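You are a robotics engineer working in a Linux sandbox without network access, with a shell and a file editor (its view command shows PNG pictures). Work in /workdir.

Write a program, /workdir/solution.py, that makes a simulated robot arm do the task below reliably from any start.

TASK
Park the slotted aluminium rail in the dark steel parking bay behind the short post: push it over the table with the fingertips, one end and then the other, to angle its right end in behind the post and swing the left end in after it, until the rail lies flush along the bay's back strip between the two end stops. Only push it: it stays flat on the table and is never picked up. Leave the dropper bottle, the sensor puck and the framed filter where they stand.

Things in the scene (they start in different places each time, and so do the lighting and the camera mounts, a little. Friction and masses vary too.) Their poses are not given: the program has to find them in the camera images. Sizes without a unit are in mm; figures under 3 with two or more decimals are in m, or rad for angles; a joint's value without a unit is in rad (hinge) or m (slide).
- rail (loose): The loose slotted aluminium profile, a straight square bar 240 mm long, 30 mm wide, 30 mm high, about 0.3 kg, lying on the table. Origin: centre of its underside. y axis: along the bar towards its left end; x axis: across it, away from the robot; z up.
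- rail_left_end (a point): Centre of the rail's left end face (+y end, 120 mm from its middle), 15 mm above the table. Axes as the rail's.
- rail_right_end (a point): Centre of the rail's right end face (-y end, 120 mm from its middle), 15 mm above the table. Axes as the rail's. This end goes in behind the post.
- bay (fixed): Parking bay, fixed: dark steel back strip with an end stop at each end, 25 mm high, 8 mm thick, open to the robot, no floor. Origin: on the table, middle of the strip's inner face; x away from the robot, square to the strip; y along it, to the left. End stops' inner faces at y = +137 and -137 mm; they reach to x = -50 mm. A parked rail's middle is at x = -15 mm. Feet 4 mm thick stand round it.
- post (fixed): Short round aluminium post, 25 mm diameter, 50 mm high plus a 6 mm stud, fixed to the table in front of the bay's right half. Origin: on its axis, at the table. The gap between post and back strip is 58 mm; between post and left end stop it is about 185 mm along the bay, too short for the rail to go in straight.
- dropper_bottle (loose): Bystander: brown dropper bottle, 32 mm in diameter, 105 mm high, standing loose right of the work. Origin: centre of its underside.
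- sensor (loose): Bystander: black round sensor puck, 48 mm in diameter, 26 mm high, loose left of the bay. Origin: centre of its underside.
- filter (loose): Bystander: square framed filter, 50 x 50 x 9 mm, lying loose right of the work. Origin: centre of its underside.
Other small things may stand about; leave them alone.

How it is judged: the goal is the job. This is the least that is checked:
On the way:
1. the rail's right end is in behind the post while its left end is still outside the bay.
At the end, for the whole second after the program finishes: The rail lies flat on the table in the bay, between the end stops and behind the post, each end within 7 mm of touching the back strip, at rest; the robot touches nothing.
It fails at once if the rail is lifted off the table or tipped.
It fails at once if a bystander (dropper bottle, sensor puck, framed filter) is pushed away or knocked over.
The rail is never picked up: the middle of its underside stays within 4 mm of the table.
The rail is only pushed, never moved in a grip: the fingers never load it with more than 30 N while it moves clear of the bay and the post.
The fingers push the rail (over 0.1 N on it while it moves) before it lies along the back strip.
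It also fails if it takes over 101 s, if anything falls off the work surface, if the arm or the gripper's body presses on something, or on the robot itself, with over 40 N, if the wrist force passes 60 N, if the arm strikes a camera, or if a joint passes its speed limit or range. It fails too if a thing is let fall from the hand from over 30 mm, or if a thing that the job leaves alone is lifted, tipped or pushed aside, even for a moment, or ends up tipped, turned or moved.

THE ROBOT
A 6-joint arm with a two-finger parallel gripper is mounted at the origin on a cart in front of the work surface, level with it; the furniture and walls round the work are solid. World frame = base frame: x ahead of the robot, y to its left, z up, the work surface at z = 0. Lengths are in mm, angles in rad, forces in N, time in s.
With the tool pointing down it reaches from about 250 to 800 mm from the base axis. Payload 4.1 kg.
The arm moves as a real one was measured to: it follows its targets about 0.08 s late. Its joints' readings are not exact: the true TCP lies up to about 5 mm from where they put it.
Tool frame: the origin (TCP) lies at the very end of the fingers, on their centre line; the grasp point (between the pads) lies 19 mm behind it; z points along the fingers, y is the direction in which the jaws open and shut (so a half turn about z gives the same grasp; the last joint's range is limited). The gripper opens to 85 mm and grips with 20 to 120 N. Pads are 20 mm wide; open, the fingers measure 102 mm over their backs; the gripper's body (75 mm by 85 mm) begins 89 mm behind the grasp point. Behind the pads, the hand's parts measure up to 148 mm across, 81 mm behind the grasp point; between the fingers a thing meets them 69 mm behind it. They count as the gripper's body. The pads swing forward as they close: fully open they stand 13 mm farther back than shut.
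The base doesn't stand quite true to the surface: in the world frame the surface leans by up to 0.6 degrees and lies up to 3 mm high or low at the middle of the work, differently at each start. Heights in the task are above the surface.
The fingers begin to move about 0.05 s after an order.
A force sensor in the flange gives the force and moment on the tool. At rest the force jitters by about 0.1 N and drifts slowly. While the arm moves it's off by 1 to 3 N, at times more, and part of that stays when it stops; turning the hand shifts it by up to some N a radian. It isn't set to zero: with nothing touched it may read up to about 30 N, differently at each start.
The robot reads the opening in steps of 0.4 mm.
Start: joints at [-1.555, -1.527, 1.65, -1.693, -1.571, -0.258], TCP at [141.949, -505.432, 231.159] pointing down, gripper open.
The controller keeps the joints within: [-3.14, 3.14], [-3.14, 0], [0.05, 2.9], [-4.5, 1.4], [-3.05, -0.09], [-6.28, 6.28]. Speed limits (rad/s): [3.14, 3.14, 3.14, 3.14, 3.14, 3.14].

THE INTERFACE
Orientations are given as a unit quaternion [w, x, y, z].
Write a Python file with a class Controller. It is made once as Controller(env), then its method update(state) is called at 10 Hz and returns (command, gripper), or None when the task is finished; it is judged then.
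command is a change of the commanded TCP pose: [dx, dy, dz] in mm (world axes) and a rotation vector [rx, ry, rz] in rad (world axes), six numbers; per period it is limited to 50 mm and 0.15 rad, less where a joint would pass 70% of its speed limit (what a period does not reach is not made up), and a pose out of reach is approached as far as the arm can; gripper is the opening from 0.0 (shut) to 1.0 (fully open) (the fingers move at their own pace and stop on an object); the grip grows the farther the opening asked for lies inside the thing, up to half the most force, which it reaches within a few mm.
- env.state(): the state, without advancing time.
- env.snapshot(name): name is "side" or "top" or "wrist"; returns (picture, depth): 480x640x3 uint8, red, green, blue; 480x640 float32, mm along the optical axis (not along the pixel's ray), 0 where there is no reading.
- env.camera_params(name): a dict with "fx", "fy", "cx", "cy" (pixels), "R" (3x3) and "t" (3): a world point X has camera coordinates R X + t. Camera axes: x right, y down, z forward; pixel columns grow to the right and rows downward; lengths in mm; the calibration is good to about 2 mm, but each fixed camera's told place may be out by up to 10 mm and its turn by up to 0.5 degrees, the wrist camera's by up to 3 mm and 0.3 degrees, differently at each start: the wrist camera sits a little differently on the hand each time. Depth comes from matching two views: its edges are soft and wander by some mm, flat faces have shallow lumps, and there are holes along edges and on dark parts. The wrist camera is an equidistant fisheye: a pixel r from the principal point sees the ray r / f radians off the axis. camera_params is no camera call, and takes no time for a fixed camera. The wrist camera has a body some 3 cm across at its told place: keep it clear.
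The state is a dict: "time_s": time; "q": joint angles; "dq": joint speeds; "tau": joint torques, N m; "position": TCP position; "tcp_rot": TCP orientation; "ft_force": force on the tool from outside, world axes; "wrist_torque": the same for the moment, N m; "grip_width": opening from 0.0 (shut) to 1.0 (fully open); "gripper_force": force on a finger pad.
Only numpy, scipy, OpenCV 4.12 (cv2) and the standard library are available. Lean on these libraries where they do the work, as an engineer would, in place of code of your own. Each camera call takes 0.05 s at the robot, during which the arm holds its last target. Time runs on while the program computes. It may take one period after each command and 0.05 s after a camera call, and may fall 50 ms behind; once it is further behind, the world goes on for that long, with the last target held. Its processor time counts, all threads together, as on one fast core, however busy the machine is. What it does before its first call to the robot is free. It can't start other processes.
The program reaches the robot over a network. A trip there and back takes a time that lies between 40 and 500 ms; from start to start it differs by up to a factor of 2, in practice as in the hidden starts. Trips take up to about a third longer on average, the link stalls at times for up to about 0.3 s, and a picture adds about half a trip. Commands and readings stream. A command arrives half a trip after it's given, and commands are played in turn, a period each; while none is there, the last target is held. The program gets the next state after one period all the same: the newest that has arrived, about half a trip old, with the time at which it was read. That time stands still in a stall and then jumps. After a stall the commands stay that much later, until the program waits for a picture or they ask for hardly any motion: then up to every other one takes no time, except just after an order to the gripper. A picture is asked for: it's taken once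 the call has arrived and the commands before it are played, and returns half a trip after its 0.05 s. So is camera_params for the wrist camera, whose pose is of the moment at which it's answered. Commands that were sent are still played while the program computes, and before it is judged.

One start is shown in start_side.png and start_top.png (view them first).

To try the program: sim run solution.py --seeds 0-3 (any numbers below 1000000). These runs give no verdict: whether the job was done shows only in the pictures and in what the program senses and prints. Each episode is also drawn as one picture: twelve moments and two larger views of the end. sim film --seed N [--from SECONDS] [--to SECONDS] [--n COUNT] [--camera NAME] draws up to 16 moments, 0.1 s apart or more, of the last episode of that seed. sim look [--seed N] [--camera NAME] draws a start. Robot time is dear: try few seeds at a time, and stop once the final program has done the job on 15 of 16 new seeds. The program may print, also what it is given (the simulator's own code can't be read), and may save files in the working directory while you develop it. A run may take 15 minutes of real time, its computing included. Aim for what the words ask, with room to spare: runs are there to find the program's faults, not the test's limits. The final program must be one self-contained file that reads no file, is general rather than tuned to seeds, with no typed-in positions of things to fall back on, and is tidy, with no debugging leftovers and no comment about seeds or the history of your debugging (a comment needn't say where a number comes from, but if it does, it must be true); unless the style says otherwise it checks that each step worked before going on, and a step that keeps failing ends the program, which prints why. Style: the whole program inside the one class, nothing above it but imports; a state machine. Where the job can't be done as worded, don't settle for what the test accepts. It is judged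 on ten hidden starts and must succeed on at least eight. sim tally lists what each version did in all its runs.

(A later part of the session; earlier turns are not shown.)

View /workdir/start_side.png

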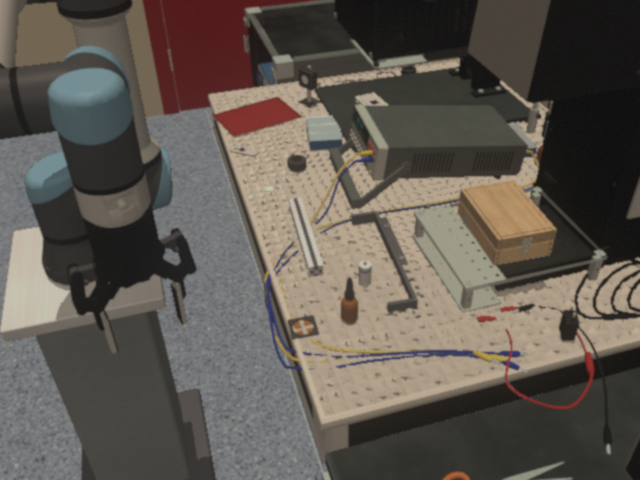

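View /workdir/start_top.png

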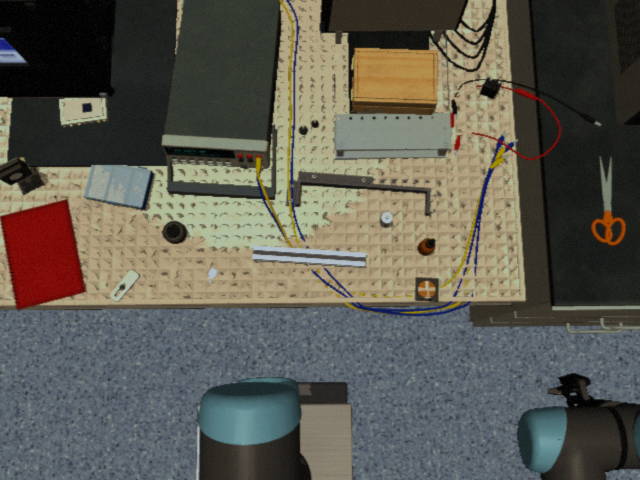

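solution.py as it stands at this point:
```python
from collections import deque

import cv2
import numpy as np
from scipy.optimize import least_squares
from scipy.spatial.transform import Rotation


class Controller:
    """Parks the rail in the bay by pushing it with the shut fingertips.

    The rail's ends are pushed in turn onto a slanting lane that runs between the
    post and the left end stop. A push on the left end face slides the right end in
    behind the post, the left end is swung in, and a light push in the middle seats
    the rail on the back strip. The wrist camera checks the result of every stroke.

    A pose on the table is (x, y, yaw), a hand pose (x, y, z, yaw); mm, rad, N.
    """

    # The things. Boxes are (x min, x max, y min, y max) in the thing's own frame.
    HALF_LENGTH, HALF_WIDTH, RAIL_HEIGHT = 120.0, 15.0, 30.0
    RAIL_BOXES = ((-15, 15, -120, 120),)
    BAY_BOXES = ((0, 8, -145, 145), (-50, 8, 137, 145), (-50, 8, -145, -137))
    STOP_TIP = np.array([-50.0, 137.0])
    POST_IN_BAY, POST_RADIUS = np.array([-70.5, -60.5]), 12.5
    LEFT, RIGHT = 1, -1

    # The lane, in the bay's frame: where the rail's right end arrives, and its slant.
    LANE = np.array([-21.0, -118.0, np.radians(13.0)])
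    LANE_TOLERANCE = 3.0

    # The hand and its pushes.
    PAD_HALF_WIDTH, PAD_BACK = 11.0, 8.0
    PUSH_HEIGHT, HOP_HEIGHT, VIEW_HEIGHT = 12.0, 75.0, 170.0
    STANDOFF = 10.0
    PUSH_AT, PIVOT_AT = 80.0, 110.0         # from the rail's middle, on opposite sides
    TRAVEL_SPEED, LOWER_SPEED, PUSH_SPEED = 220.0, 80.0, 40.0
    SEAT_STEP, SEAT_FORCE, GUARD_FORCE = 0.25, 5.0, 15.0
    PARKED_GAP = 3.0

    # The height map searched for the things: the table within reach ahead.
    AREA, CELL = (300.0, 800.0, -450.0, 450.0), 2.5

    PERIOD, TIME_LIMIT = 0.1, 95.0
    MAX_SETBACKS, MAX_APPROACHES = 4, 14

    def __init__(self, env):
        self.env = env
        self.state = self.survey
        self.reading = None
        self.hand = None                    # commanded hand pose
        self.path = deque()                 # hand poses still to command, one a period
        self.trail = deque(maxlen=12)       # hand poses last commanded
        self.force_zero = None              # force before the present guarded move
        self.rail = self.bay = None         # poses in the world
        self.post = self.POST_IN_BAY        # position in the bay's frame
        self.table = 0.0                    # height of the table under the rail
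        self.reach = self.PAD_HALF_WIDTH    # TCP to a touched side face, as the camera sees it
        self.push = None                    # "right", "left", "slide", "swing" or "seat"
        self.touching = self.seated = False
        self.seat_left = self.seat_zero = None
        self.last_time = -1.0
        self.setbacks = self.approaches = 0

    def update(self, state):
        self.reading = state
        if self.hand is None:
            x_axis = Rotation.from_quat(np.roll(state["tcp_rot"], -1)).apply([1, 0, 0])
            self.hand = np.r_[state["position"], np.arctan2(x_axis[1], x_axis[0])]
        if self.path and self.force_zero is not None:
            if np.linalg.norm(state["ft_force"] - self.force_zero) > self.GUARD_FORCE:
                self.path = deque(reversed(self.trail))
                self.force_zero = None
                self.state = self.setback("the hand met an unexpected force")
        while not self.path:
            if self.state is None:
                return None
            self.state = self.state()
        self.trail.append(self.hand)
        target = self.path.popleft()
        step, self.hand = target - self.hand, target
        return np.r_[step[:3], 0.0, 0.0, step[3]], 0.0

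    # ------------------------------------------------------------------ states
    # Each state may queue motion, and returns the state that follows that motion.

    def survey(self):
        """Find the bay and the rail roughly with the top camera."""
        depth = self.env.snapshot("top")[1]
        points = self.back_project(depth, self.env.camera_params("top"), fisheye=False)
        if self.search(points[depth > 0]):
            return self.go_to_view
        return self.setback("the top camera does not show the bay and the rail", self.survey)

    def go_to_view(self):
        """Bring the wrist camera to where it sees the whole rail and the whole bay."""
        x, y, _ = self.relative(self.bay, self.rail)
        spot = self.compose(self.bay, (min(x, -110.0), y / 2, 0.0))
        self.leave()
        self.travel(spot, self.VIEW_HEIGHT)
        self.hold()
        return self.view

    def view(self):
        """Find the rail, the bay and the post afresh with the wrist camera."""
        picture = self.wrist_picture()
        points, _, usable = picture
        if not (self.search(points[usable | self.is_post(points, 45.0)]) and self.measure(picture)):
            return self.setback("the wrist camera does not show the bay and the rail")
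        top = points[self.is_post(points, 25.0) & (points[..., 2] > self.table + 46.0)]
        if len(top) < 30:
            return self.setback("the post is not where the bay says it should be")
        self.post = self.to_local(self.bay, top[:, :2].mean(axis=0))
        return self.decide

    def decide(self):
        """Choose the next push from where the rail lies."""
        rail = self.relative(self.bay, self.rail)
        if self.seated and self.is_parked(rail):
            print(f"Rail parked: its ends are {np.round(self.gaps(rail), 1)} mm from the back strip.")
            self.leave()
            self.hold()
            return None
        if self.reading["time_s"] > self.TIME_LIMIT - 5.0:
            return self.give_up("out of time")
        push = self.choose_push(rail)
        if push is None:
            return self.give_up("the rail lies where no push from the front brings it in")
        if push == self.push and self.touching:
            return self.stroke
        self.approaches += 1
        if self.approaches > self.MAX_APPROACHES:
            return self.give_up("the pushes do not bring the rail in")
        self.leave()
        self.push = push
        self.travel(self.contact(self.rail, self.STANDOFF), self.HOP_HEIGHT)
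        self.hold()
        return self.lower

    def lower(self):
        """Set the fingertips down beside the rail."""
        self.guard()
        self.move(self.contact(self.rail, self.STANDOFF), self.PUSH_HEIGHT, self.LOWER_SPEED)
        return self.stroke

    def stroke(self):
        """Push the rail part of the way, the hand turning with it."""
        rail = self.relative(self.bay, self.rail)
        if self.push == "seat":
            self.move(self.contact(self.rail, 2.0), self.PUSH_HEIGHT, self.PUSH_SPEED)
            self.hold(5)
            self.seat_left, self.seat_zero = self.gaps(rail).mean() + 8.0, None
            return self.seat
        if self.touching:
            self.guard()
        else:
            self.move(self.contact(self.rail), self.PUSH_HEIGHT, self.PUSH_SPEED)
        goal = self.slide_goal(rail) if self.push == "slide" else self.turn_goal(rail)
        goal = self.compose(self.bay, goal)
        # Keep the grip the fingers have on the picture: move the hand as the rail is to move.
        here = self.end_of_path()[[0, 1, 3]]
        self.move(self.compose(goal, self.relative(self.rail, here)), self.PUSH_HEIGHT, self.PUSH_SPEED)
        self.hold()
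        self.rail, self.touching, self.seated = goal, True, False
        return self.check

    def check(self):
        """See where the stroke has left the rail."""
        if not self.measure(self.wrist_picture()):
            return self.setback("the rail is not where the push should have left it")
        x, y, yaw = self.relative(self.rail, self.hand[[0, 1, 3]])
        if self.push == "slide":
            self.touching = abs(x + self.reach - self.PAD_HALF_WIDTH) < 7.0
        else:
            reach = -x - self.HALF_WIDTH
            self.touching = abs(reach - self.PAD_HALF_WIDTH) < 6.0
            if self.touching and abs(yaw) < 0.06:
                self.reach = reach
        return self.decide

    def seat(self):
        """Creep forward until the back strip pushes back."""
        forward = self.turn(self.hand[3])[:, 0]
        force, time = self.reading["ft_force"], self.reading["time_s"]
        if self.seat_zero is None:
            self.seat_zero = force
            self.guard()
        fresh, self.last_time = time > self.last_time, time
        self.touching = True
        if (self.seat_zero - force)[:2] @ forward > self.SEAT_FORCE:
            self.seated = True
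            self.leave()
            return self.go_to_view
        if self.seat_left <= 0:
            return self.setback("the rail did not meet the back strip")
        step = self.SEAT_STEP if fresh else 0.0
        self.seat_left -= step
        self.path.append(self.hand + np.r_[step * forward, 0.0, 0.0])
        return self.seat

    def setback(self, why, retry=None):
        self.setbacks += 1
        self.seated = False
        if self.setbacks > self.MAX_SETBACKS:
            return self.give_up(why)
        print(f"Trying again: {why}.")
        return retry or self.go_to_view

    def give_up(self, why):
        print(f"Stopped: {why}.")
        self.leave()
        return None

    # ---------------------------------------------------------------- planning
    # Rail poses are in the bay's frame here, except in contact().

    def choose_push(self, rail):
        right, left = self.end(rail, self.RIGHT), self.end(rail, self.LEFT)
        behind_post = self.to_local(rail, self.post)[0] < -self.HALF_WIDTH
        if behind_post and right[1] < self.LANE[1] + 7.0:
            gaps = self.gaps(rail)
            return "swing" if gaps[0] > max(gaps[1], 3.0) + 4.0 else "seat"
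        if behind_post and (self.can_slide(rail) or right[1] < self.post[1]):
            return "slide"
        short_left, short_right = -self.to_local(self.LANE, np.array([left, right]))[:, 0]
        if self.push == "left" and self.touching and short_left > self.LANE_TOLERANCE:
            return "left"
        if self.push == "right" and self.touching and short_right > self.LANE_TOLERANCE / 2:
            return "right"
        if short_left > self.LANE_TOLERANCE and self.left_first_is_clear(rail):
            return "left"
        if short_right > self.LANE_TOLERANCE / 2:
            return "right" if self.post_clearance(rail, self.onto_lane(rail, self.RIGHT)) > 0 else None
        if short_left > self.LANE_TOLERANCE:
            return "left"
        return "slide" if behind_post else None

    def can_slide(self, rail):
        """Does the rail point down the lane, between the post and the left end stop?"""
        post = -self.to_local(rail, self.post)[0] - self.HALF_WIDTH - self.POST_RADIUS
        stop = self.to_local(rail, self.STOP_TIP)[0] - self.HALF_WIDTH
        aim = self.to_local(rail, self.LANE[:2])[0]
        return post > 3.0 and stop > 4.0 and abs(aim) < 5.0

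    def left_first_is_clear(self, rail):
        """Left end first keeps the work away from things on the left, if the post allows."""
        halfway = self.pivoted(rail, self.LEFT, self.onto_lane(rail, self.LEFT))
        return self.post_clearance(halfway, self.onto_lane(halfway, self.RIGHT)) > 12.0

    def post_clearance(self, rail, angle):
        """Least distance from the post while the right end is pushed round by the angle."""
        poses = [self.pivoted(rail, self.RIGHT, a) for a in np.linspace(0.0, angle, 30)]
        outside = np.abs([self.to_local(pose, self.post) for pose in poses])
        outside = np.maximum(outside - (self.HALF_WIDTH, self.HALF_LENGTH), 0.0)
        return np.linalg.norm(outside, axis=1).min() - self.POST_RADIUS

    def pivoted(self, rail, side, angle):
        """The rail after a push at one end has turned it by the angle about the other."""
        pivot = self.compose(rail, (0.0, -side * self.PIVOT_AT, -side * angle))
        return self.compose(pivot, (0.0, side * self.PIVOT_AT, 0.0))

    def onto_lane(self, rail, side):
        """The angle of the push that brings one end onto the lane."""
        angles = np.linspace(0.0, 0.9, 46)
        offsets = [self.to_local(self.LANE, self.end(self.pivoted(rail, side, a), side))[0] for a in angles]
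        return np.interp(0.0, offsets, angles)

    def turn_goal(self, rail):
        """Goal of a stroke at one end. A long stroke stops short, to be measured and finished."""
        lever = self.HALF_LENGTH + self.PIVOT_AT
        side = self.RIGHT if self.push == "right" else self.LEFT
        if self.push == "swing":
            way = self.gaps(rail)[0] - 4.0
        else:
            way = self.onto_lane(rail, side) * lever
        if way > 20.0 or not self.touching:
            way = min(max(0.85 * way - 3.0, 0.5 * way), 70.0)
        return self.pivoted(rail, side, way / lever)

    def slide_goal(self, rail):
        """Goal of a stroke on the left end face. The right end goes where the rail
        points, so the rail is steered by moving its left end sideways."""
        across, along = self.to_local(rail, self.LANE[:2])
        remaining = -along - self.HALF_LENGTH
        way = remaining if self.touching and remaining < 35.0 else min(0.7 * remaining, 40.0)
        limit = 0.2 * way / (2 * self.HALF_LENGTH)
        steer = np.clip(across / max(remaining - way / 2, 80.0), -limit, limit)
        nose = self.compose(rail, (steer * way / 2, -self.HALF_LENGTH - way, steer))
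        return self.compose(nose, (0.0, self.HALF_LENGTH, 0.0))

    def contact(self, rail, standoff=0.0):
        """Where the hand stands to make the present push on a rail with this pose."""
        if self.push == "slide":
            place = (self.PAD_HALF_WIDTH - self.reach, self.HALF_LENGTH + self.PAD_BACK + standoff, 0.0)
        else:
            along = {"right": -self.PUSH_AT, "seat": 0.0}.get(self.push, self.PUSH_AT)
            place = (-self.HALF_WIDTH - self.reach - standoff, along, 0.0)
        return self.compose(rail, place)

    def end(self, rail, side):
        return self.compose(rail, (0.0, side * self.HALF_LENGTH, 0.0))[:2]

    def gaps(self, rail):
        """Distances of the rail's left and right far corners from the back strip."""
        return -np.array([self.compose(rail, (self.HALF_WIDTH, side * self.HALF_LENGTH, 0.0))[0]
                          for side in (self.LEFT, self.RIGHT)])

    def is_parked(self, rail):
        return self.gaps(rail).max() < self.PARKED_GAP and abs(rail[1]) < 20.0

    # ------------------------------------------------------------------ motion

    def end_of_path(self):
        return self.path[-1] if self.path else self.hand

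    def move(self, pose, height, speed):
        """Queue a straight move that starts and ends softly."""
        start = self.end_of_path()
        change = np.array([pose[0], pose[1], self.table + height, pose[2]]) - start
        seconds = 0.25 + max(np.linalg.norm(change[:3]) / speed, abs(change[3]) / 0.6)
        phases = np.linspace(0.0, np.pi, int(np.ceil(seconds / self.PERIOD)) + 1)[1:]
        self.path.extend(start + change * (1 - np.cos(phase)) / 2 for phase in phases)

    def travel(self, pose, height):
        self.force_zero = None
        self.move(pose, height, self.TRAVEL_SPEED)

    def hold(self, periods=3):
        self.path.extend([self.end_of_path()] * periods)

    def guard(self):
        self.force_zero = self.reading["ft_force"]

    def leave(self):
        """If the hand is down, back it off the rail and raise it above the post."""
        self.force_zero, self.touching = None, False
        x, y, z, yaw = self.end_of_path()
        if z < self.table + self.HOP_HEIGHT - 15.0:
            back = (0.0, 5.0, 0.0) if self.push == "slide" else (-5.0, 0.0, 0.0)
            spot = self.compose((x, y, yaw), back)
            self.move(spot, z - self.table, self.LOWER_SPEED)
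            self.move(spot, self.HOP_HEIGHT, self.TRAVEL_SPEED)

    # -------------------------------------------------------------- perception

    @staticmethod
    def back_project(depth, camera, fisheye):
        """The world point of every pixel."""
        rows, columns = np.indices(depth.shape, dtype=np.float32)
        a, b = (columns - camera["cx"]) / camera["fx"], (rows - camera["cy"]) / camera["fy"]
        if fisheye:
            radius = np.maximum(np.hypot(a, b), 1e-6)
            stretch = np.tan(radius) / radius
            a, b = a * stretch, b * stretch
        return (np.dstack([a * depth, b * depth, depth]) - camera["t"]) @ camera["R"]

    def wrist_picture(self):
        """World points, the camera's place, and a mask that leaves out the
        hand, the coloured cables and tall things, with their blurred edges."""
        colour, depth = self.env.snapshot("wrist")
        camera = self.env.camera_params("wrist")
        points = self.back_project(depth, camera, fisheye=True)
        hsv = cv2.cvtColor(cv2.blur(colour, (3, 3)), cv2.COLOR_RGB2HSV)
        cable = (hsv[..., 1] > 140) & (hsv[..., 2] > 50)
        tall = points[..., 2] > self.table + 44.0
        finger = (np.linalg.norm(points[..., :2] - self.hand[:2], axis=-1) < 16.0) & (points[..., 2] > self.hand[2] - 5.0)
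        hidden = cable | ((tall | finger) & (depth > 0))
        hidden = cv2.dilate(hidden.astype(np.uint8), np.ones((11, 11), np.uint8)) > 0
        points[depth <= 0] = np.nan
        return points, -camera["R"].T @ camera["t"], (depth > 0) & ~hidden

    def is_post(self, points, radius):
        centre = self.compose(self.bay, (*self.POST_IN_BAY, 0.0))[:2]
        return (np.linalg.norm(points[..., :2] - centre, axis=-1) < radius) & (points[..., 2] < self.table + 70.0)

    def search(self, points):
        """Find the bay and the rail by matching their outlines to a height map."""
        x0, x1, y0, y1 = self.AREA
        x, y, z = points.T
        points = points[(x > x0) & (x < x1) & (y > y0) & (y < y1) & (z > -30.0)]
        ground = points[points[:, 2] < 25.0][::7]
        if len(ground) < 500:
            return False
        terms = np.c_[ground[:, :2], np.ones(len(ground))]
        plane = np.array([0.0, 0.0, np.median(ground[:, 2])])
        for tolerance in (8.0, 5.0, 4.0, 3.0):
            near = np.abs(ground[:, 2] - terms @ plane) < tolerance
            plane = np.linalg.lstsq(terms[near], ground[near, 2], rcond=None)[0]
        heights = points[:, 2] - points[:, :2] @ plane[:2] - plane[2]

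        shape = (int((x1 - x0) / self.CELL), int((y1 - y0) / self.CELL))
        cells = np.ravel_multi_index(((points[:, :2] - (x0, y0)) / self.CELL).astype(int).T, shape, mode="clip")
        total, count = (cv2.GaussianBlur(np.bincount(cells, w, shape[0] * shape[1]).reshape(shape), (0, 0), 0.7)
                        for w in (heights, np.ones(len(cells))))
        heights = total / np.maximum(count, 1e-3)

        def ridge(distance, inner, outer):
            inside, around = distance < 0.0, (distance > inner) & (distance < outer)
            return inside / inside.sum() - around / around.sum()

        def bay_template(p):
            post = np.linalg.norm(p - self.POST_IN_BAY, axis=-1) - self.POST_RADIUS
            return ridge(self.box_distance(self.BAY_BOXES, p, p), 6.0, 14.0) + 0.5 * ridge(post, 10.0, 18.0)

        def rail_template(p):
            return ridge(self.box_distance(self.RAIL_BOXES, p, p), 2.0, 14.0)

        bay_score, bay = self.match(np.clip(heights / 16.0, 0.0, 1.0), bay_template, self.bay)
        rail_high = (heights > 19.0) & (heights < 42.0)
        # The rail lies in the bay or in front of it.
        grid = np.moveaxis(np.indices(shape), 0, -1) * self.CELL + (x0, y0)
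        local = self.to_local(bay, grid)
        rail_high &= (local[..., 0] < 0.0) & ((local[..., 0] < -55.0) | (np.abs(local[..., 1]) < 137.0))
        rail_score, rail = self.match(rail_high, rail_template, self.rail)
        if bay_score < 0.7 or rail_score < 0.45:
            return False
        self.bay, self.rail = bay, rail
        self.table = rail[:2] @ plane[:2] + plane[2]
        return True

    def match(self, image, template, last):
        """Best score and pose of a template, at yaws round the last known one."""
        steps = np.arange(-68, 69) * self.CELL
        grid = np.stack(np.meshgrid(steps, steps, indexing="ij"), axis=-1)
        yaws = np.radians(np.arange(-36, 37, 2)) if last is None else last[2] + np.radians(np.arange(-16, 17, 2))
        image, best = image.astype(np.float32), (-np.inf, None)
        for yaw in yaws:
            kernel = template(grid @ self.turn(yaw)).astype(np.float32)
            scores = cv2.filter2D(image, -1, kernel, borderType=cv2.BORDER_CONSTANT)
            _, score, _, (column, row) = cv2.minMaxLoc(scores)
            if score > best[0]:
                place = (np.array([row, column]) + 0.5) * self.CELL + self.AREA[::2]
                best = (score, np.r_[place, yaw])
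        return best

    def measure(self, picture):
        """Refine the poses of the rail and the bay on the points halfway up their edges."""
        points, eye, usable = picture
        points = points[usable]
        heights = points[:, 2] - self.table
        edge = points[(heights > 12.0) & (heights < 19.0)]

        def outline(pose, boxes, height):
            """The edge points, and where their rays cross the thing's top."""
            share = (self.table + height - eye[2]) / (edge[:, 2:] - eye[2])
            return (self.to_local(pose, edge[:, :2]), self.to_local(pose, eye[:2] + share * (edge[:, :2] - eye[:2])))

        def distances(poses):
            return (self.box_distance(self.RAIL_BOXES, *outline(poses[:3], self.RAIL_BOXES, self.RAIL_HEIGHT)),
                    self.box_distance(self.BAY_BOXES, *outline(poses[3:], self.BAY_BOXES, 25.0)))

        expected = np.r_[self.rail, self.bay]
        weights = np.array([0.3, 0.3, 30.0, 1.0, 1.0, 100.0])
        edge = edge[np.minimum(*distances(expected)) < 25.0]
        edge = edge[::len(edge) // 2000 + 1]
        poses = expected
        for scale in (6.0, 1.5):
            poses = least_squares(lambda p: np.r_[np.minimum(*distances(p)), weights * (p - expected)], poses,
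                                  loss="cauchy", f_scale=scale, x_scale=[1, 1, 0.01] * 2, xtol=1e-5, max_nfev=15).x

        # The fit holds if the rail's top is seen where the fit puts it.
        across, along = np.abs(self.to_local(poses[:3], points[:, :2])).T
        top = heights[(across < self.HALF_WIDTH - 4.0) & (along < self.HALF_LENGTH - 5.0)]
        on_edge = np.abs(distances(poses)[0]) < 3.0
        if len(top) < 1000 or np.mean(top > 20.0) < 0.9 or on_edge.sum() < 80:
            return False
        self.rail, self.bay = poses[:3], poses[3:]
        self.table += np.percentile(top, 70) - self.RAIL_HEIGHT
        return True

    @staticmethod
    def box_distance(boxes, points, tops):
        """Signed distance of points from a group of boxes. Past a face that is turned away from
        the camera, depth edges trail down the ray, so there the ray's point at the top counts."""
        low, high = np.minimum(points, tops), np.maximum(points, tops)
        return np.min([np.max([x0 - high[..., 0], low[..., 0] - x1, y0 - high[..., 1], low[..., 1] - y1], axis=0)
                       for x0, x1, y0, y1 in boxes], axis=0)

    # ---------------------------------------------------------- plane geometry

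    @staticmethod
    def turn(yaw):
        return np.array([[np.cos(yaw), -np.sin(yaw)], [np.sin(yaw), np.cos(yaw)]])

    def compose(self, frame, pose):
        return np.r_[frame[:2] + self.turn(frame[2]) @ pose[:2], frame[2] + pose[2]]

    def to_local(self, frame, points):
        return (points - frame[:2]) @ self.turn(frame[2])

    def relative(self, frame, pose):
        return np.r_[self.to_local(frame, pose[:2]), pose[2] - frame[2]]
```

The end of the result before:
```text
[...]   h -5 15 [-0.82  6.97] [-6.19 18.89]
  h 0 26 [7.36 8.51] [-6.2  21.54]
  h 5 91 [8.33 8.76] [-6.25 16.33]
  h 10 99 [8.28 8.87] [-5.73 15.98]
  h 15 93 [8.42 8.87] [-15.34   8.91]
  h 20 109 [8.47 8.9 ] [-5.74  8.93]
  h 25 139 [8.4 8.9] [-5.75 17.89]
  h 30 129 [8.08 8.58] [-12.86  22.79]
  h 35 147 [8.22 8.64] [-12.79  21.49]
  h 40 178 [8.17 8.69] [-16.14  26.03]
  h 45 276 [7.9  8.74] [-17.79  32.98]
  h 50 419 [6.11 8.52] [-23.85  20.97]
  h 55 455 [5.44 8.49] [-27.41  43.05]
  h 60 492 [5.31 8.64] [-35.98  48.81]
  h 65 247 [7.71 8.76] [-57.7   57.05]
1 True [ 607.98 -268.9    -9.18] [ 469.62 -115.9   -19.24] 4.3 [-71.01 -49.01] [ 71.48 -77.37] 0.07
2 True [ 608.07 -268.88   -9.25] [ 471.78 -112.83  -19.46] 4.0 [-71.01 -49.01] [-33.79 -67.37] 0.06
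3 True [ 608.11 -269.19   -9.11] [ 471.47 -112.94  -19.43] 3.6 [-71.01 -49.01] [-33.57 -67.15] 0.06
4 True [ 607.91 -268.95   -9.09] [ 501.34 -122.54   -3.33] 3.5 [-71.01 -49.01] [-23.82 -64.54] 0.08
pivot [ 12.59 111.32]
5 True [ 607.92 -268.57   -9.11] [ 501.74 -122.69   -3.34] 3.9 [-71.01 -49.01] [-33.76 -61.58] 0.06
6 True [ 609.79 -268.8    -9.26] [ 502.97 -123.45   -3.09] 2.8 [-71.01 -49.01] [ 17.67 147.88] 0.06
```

```bash
cd /workdir; python3 - <<'E'
s=open('solution.py').read()
def rep(a,b,n=1):
    global s
    assert s.count(a)>=1,a
    s=s.replace(a,b)
rep('''    # The lane, in the bay's frame: where the rail's right end arrives, and its slant.
    LANE = np.array([-21.0, -118.0, np.radians(13.0)])
''','''    # Where the lane brings the rail's right end, in the bay's frame.
    LANE_END = np.array([-21.0, -117.0])
''')
rep("self.LANE[1]","self.LANE_END[1]");rep("self.LANE[:2]","self.LANE_END");rep("self.LANE,","self.lane,")
rep("PAD_BACK = 11.0, 8.0","PAD_BACK = 10.0, 8.0")
rep("12.0, 75.0, 170.0","12.0, 75.0, 150.0")
rep("    PUSH_AT, PIVOT_AT = 80.0, 110.0         # from the rail's middle, on opposite sides\n","    PUSH_AT = 80.0                          # from the rail's middle\n")
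rep('''        self.post = self.POST_IN_BAY        # position in the bay's frame
''','''        self.post = self.lane = None        # position and pose in the bay's frame
''')
rep('''        if not (self.search(points[usable | self.is_post(points, 45.0)]) and''','''        if not (self.search(points[usable | self.is_post(points, 50.0)]) and''')
rep('''self.is_post(points, 25.0) &''','''self.is_post(points, 38.0) &''')
rep('''        self.post = self.to_local(self.bay, top[:, :2].mean(axis=0))
''','''        self.post = np.array([self.POST_IN_BAY[0], np.median(self.to_local(self.bay, top[:, :2])[:, 1])])
        lanes = [np.r_[self.LANE_END, slant] for slant in np.radians(np.arange(10.0, 16.0, 0.25))]
        self.lane = max(lanes, key=lambda lane: min(self.lane_margins(lane) - (0.0, 4.0)))
''')
rep('''    def can_slide(self, rail):
        """Does the rail point down the lane, between the post and the left end stop?"""
        post = -self.to_local(rail, self.post)[0] - self.HALF_WIDTH - self.POST_RADIUS
        stop = self.to_local(rail, self.STOP_TIP)[0] - self.HALF_WIDTH
        aim = self.to_local(rail, self.LANE_END)[0]
        return post > 3.0 and stop > 4.0 and abs(aim) < 5.0
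''','''    def lane_margins(self, rail):
        """Room that the rail, slid along itself, leaves to the post and to the left end stop."""
        return np.array([-self.to_local(rail, self.post)[0] - self.POST_RADIUS,
                         self.to_local(rail, self.STOP_TIP)[0]]) - self.HALF_WIDTH

    def can_slide(self, rail):
        return self.lane_margins(rail).min() > 4.0 and abs(self.to_local(rail, self.LANE_END)[0]) < 4.0
''')
rep('''        """The rail after a push at one end has turned it by the angle about the other."""
        pivot = self.compose(rail, (0.0, -side * self.PIVOT_AT, -side * angle))
        return self.compose(pivot, (0.0, side * self.PIVOT_AT, 0.0))
''','''        """The rail after a push at one end has turned it about the far corner of the other."""
        pivot = self.compose(rail, (self.HALF_WIDTH, -side * self.HALF_LENGTH, -side * angle))
        return self.compose(pivot, (-self.HALF_WIDTH, side * self.HALF_LENGTH, 0.0))
''')
rep("lever = self.HALF_LENGTH + self.PIVOT_AT","lever = 2 * self.HALF_LENGTH")
rep("        # Keep the grip the fingers have on the picture: move the hand as the rail is to move.\n","        # The hand keeps its place on the rail, so an offset of the camera cancels out.\n")
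rep("def outline(pose, boxes, height)","def outline(pose, height)")
rep("outline(poses[:3], self.RAIL_BOXES, ","outline(poses[:3], ");rep("outline(poses[3:], self.BAY_BOXES, ","outline(poses[3:], ")
rep('''        on_edge = np.abs(distances(poses)[0]) < 3.0
        if len(top) < 1000 or np.mean(top > 20.0) < 0.9 or on_edge.sum() < 80:
            return False
        self.rail, self.bay = poses[:3], poses[3:]
''','''        on_rail, on_bay = np.abs(distances(poses)) < 3.0
        if len(top) < 1000 or np.mean(top > 20.0) < 0.9 or on_rail.sum() < 80:
            return False
        self.rail = poses[:3]
        # Only a view of both its ends improves on what is known of the bay.
        along = self.to_local(poses[3:], edge[on_bay, :2])[:, 1]
        if min(np.sum(along > 100.0), np.sum(along < -100.0)) > 30:
            self.bay = poses[3:]
''')
rep('''            post = np.linalg.norm(p - self.POST_IN_BAY, axis=-1) - self.POST_RADIUS
''','''            # The post's place along the bay is known only roughly.
            offset = np.maximum(np.abs(p - self.POST_IN_BAY) - (0.0, 10.0), 0.0)
            post = np.linalg.norm(offset, axis=-1) - self.POST_RADIUS
''')
open('solution.py','w').write(s)
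E
cat > mkdev.sh <<'E'
sed 's/^class Controller:/class Base:/' solution.py > dev.py
cat >> dev.py <<'F'

import pickle,time,os
np.set_printoptions(precision=1,suppress=True)
class Rec:
    def __init__(s,e): s.e=e;s.L=[]
    def snapshot(s,n):
        r=s.e.snapshot(n);s.L.append([r]);return r
    def camera_params(s,n):
        r=s.e.camera_params(n);s.L[-1]+=[r,dict((k,getattr(s.c,k)) for k in('rail','bay','table','hand','push'))];return r
class Controller(Base):
    def __init__(s,env):
        super().__init__(Rec(env));s.env.c=s;s.F=[]
    def update(s,st):
        r=super().update(st)
        if r is None:
            f='/workdir/d/r%d.pkl'%(time.time()*1000%1e8);pickle.dump(s.env.L,open(f,'wb'));print(f,'end',st['time_s'])
        return r
    def match(s,*a):
        r=super().match(*a);s.F.append(round(r[0],2));return r
    def measure(s,p):
        e=s.rail;b=s.bay;ok=super().measure(p);r=s.relative(s.bay,s.rail);k=[1,1,57.3]
        print('%.1f'%s.reading['time_s'],s.push,ok,'rail',r*k,'dev',s.relative(e,s.rail)*k,'dbay',s.relative(b,s.bay)*k,'hand',s.relative(s.rail,s.hand[[0,1,3]])*k,'tab %.1f'%s.table,'gap',s.gaps(r),
          '' if s.lane is None else 'marg %s aim %.1f'%(s.lane_margins(r),s.to_local(r,s.LANE_END)[0]))
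        return ok
    def view(s):
        r=super().view();print('  view',s.F,s.bay*[1,1,57.3],s.post,s.lane is not None and s.lane[2]*57.3);s.F=[];return r
    def seat(s):
        r=super().seat();s.F.append(round(float((s.seat_zero-s.reading['ft_force'])[:2]@s.turn(s.hand[3])[:,0]),1))
        if r!=s.seat: print('  seat',s.F);s.F=[]
        return r
F
E
sh mkdev.sh; sim run dev.py --seeds 0-1
```

```text
seed 0: ran (57.58 s, 2.98 s of it while the program computed)
  peaks (forces smoothed over 0.04 s; joint_speed as a share of its limit): {'wrist_N': 13.85, 'joint_speed': 0.21}
  printed:
    3.9 None True rail [-158.2  135.7  -11.1] dev [ 1.5 -0.3  0.5] dbay [ 0.7 -0.5  1.6] hand [ 17.3 -64.5   9.5] tab 4.4 gap [120.4 166.6] 
      view [1.07, 0.84, 1.3, 0.91] [ 609.3 -269.4   -8.4] [-70.5 -48. ] 12.250902352061196
    9.2 left True rail [-145.8  138.4  -18. ] dev [-2.7  3.8 -0.4] dbay [0. 0. 0.] hand [-22.8  76.1   0.4] tab 3.1 gap [ 94.4 168.7] marg [-156.8   76.5] aim 197.8
    10.5 left True rail [-142.   137.8  -20.2] dev [-0.3  0.2 -0.2] dbay [0. 0. 0.] hand [-22.7  75.8   0.6] tab 3.2 gap [ 86.5 169.4] marg [-158.8   71.7] aim 201.6
    16.9 right True rail [-112.7  119.8    0. ] dev [-3.3 -5.3  2.7] dbay [-1.5 -0.1 -0.8] hand [-22.9 -73.7  -2.7] tab 3.5 gap [97.7 97.7] marg [-69.7  47.7] aim 91.7
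    19.1 right True rail [-88.4 120.5  14. ] dev [-1.7  0.6  1.4] dbay [ 0.4 -0.9 -0. ] hand [-23.  -73.7  -4.1] tab 3.4 gap [102.9  44.7] marg [-4.  26.2] aim 7.8
    20.4 right True rail [-83.1 121.4  17.2] dev [-0.4  0.1  0.4] dbay [ 0.1 -0.1 -0. ] hand [-23.1 -73.7  -4.5] tab 3.4 gap [104.3  33.3] marg [10.6 21.2] aim -11.2
    25.6 left True rail [-77.4 127.2  13.5] dev [-0.3  3.1 -0.2] dbay [0. 0. 0.] hand [-22.9  76.8   0.2] tab 3.2 gap [90.9 34.8] marg [ 6.7 14. ] aim -2.2
    31.2 slide True rail [-66.4  88.7  12.6] dev [-0.3 -0.   0.2] dbay [0. 0. 0.] hand [  3.  128.   -0.2] tab 2.8 gap [77.9 25.6] marg [ 6.3 11.5] aim -0.5
    33.3 slide True rail [-57.1  49.7  12.2] dev [ 0.  -0.  -0.1] dbay [0. 0. 0.] hand [  2.7 128.   -0.1] tab 2.6 gap [67.7 17.2] marg [ 6.2 10.3] aim 0.2
    35.3 slide True rail [-49.6  15.1  12.4] dev [0.2 0.  0.1] dbay [0. 0. 0.] hand [  2.7 128.   -0.2] tab 2.4 gap [60.7  9.3] marg [ 6.4 10.7] aim -0.3
    36.6 slide True rail [-46.2   0.3  12. ] dev [-0.2  0.  -0.1] dbay [0. 0. 0.] hand [  2.7 128.   -0.1] tab 2.4 gap [56.6  6.5] marg [6.3 9.8] aim 0.2
    42.2 swing True rail [-28.2   5.5   0.7] dev [-1.9 -0.2 -1.3] dbay [ 0.4 -0.2  0.1] hand [-22.9  79.7   1.3] tab 2.4 gap [14.6 11.7] marg [ 15.5 -35.2] aim 5.7
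      seat [0.0, 0.3, 0.4, 0.4, 0.1, 0.3, 0.3, 0.5, 0.3, 0.8, 1.0, 0.5, 0.7, 0.5, 1.0, 1.2, 0.9, 0.8, 0.7, 0.9, 0.9, 0.8, 0.9, 1.0, 1.3, 0.6, 0.9, 0.6, 0.9, 0.4, 1.0, 0.7, 0.8, 0.7, 0.7, 0.5, 0.6, 1.0, 0.8, 1.0, 1.1, 1.1, 1.1, 1.1, 0.9, 0.9, 0.5, 1.1, 0.9, 0.7, 0.9, 0.7, 0.9, 0.7, 1.0, 1.1, 1.2, 0.9, 0.9, 0.8, 0.9, 3.4, 6.5]
    55.1 seat True rail [-12.9   1.7   0.5] dev [ 0.  -2.2 -0.5] dbay [-0.2 -1.1 -0.4] hand [-94.3   0.8  -0.1] tab 3.4 gap [-1.  -3.1] marg [ 30.5 -50.8] aim -9.1
      view [0.98, 0.93] [ 605.9 -269.8   -9.5] [-70.5 -50.1] 12.250902352061196
    Rail parked: its ends are [-1.  -3.1] mm from the back strip.
    /workdir/d/r25966944.pkl end 56.1583
seed 1: ran (59.35 s, 3.74 s of it while the program computed)
  peaks (forces smoothed over 0.04 s; joint_speed as a share of its limit): {'wrist_N': 10.16, 'joint_speed': 0.18}
  printed:
    4.5 None True rail [-161.4   80.3    2. ] dev [1.1 2.5 0.1] dbay [1.3 1.7 0.1] hand [ -5.3 -31.   -2.1] tab 0.3 gap [150.6 142.3] 
      view [1.14, 0.81, 1.27, 0.95] [ 607.3 -171.9   10.1] [-70.5 -58.9] 12.750939182757573
    10.2 right True rail [-122.3   64.    21.5] dev [ -4.6 -17.9   2.8] dbay [-2.8 -0.2 -0. ] hand [-23.3 -61.1  -2.8] tab -0.3 gap [152.3  64.3] marg [-30.6  79. ] aim 27.9
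    11.8 right True rail [-103.9   63.1   29.3] dev [-0.5 -7.   0.2] dbay [-0.1 -0.5  0. ] hand [-23.  -53.9  -2.9] tab -0.5 gap [149.6  32.1] marg [ 3.1 68.1] aim -15.9
    13.0 right True rail [-112.4   84.1   31.3] dev [-0.  22.8  0.3] dbay [ 0.  -0.1  0. ] hand [-23.3 -76.6  -3.2] tab -0.4 gap [161.9  37.2] marg [11.  65.8] aim -26.4
    14.1 right True rail [-109.4   85.6   33. ] dev [-0.2 -0.1  0.2] dbay [ 0.  -0.2  0. ] hand [-23.3 -76.4  -3.4] tab -0.5 gap [162.2  31.4] marg [18.7 62.8] aim -36.4
    20.7 left True rail [-82.7 102.6  13.9] dev [-3.4 -0.6 -2.4] dbay [0. 0. 0.] hand [-23.2  79.7   2.4] tab -0.5 gap [97.1 39.2] marg [-0.4 25. ] aim 7.0
    22.0 left True rail [-76.8 104.8   9.9] dev [-0.9 -0.  -0.6] dbay [0. 0. 0.] hand [-23.2  79.4   3.1] tab -0.5 gap [82.6 41.4] marg [-5.5 16.9] aim 16.8
    27.2 right True rail [-75.1 104.3  12.3] dev [-1.2  0.1  0.7] dbay [ 0.4  0.5 -0. ] hand [-23.1 -79.8  -0.7] tab -0.6 gap [86.  34.9] marg [ 2.8 16.5] aim 5.7
    28.5 right True rail [-72.9 104.7  13.7] dev [-0.3  0.2  0.2] dbay [-0.  0.  0.] hand [-23.2 -79.9  -1. ] tab -0.7 gap [86.7 29.9] marg [ 8.9 14.9] aim -2.0
    34.9 slide True rail [-58.8  63.2  12.4] dev [ 1.7 -3.6  0. ] dbay [0. 0. 0.] hand [  0.2 131.6  -0. ] tab -0.7 gap [70.  18.4] marg [10.1  9.5] aim -1.7
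    37.0 slide True rail [-48.5  24.9  11.2] dev [-0.3  0.4  0. ] dbay [0. 0. 0.] hand [  0.6 131.1  -0.1] tab -0.8 gap [57.  10.5] marg [10.4  5.3] aim -0.5
    38.7 slide True rail [-42.7   1.1  10.8] dev [0.3 0.1 0. ] dbay [0. 0. 0.] hand [  0.4 131.1  -0.1] tab -0.9 gap [50.5  5.5] marg [11.   3.3] aim -0.8
    44.1 swing True rail [-27.8   9.9   0.8] dev [-1.8  4.9 -1.3] dbay [ 1.   0.3 -0. ] hand [-23.1  74.6   1.3] tab -1.1 gap [14.5 11.2] marg [ 16.1 -35.4] aim 5.1
      seat [0.0, -0.5, -0.5, -0.4, -0.6, -0.7, -0.4, -0.7, 0.5, 0.2, 0.5, 0.1, 0.8, 0.9, 0.6, 0.7, 0.5, 0.8, 0.5, 0.7, 0.7, 0.6, 0.4, 0.4, 0.3, 0.3, 0.6, 0.7, 0.5, 0.4, 0.6, -0.2, -0.0, 0.6, 0.7, 0.8, 0.4, 0.4, 0.5, 0.5, 0.4, 0.1, 0.4, 0.5, 0.6, 0.5, 0.4, 0.8, 0.7, 0.8, 0.7, 0.7, 0.7, 0.8, 0.8, 0.6, 0.5, 0.8, 2.2, 5.3]
    56.7 seat True rail [-14.    9.   -0.2] dev [-2.2  1.  -0.8] dbay [-1.7  1.9  0.1] hand [-94.4  -4.6   0.1] tab -0.9 gap [-1.4 -0.7] marg [ 28.8 -51.4] aim -6.7
      view [0.99, 0.97] [ 604.3 -172.1   10.2] [-70.5 -60.4] 12.750939182757573
    Rail parked: its ends are [-1.4 -0.7] mm from the back strip.
    /workdir/d/r25971653.pkl end 57.9167
seed 0 drawn, picture: /workdir/pics/film_10_0.png
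seed 1 drawn, picture: /workdir/pics/film_10_1.png
2 run
```

View /workdir/pics/film_10_1.png

```bash
cd /workdir; cat > ov.py <<'E'
# replay logged wrist views with the fit drawn on them
import numpy as np,pickle,sys,cv2
from solution import Controller
class Env:
    def snapshot(s,n): return s.snap
    def camera_params(s,n): return s.c
e=Env();out=[]
L=pickle.load(open(sys.argv[1],'rb'))
for i in (map(int,sys.argv[2:]) if len(sys.argv)>2 else range(1,len(L))):
    e.snap,e.c,d=L[i];C=Controller(e);C.__dict__.update(d)
    p=C.wrist_picture()
    if i==1: C.search(p[0][p[2]|C.is_post(p[0],50)])
    C.measure(p);im=e.snap[0][...,::-1].copy();h=p[0][...,2]-C.table
    im[~p[2]]=im[~p[2]]//2+np.uint8([60,0,60]);im[p[2]&(h>12)&(h<19)]=(0,200,0)
    for pose,bx,z in((C.rail,C.RAIL_BOXES,30),(C.bay,C.BAY_BOXES,25)):
        for x0,x1,y0,y1 in bx:
            q=np.array([(x0,y0),(x1,y0),(x1,y1),(x0,y1),(x0,y0)],float);q=np.vstack([np.linspace(q[k],q[k+1],20) for k in range(4)])
            W=np.c_[q@C.turn(pose[2]).T+pose[:2],np.full(80,C.table+z)]@e.c['R'].T+e.c['t']
            r=np.hypot(W[:,0],W[:,1]);uv=W[:,:2]/r[:,None]*np.arctan2(r,W[:,2])[:,None]*e.c['fx']+(e.c['cx'],e.c['cy'])
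            cv2.polylines(im,[(uv*16).astype(np.int32)],False,(0,0,255),1,cv2.LINE_AA,4)
    out.append(im[:380])
while len(out)%3: out.append(out[0]*0)
cv2.imwrite('a.png',np.vstack([np.hstack(out[k:k+3]) for k in range(0,len(out),3)]))
E
python3 ov.py d/r25971653.pkl 1 2 3 4 6 9 10 12 13 14
```

View /workdir/a.png

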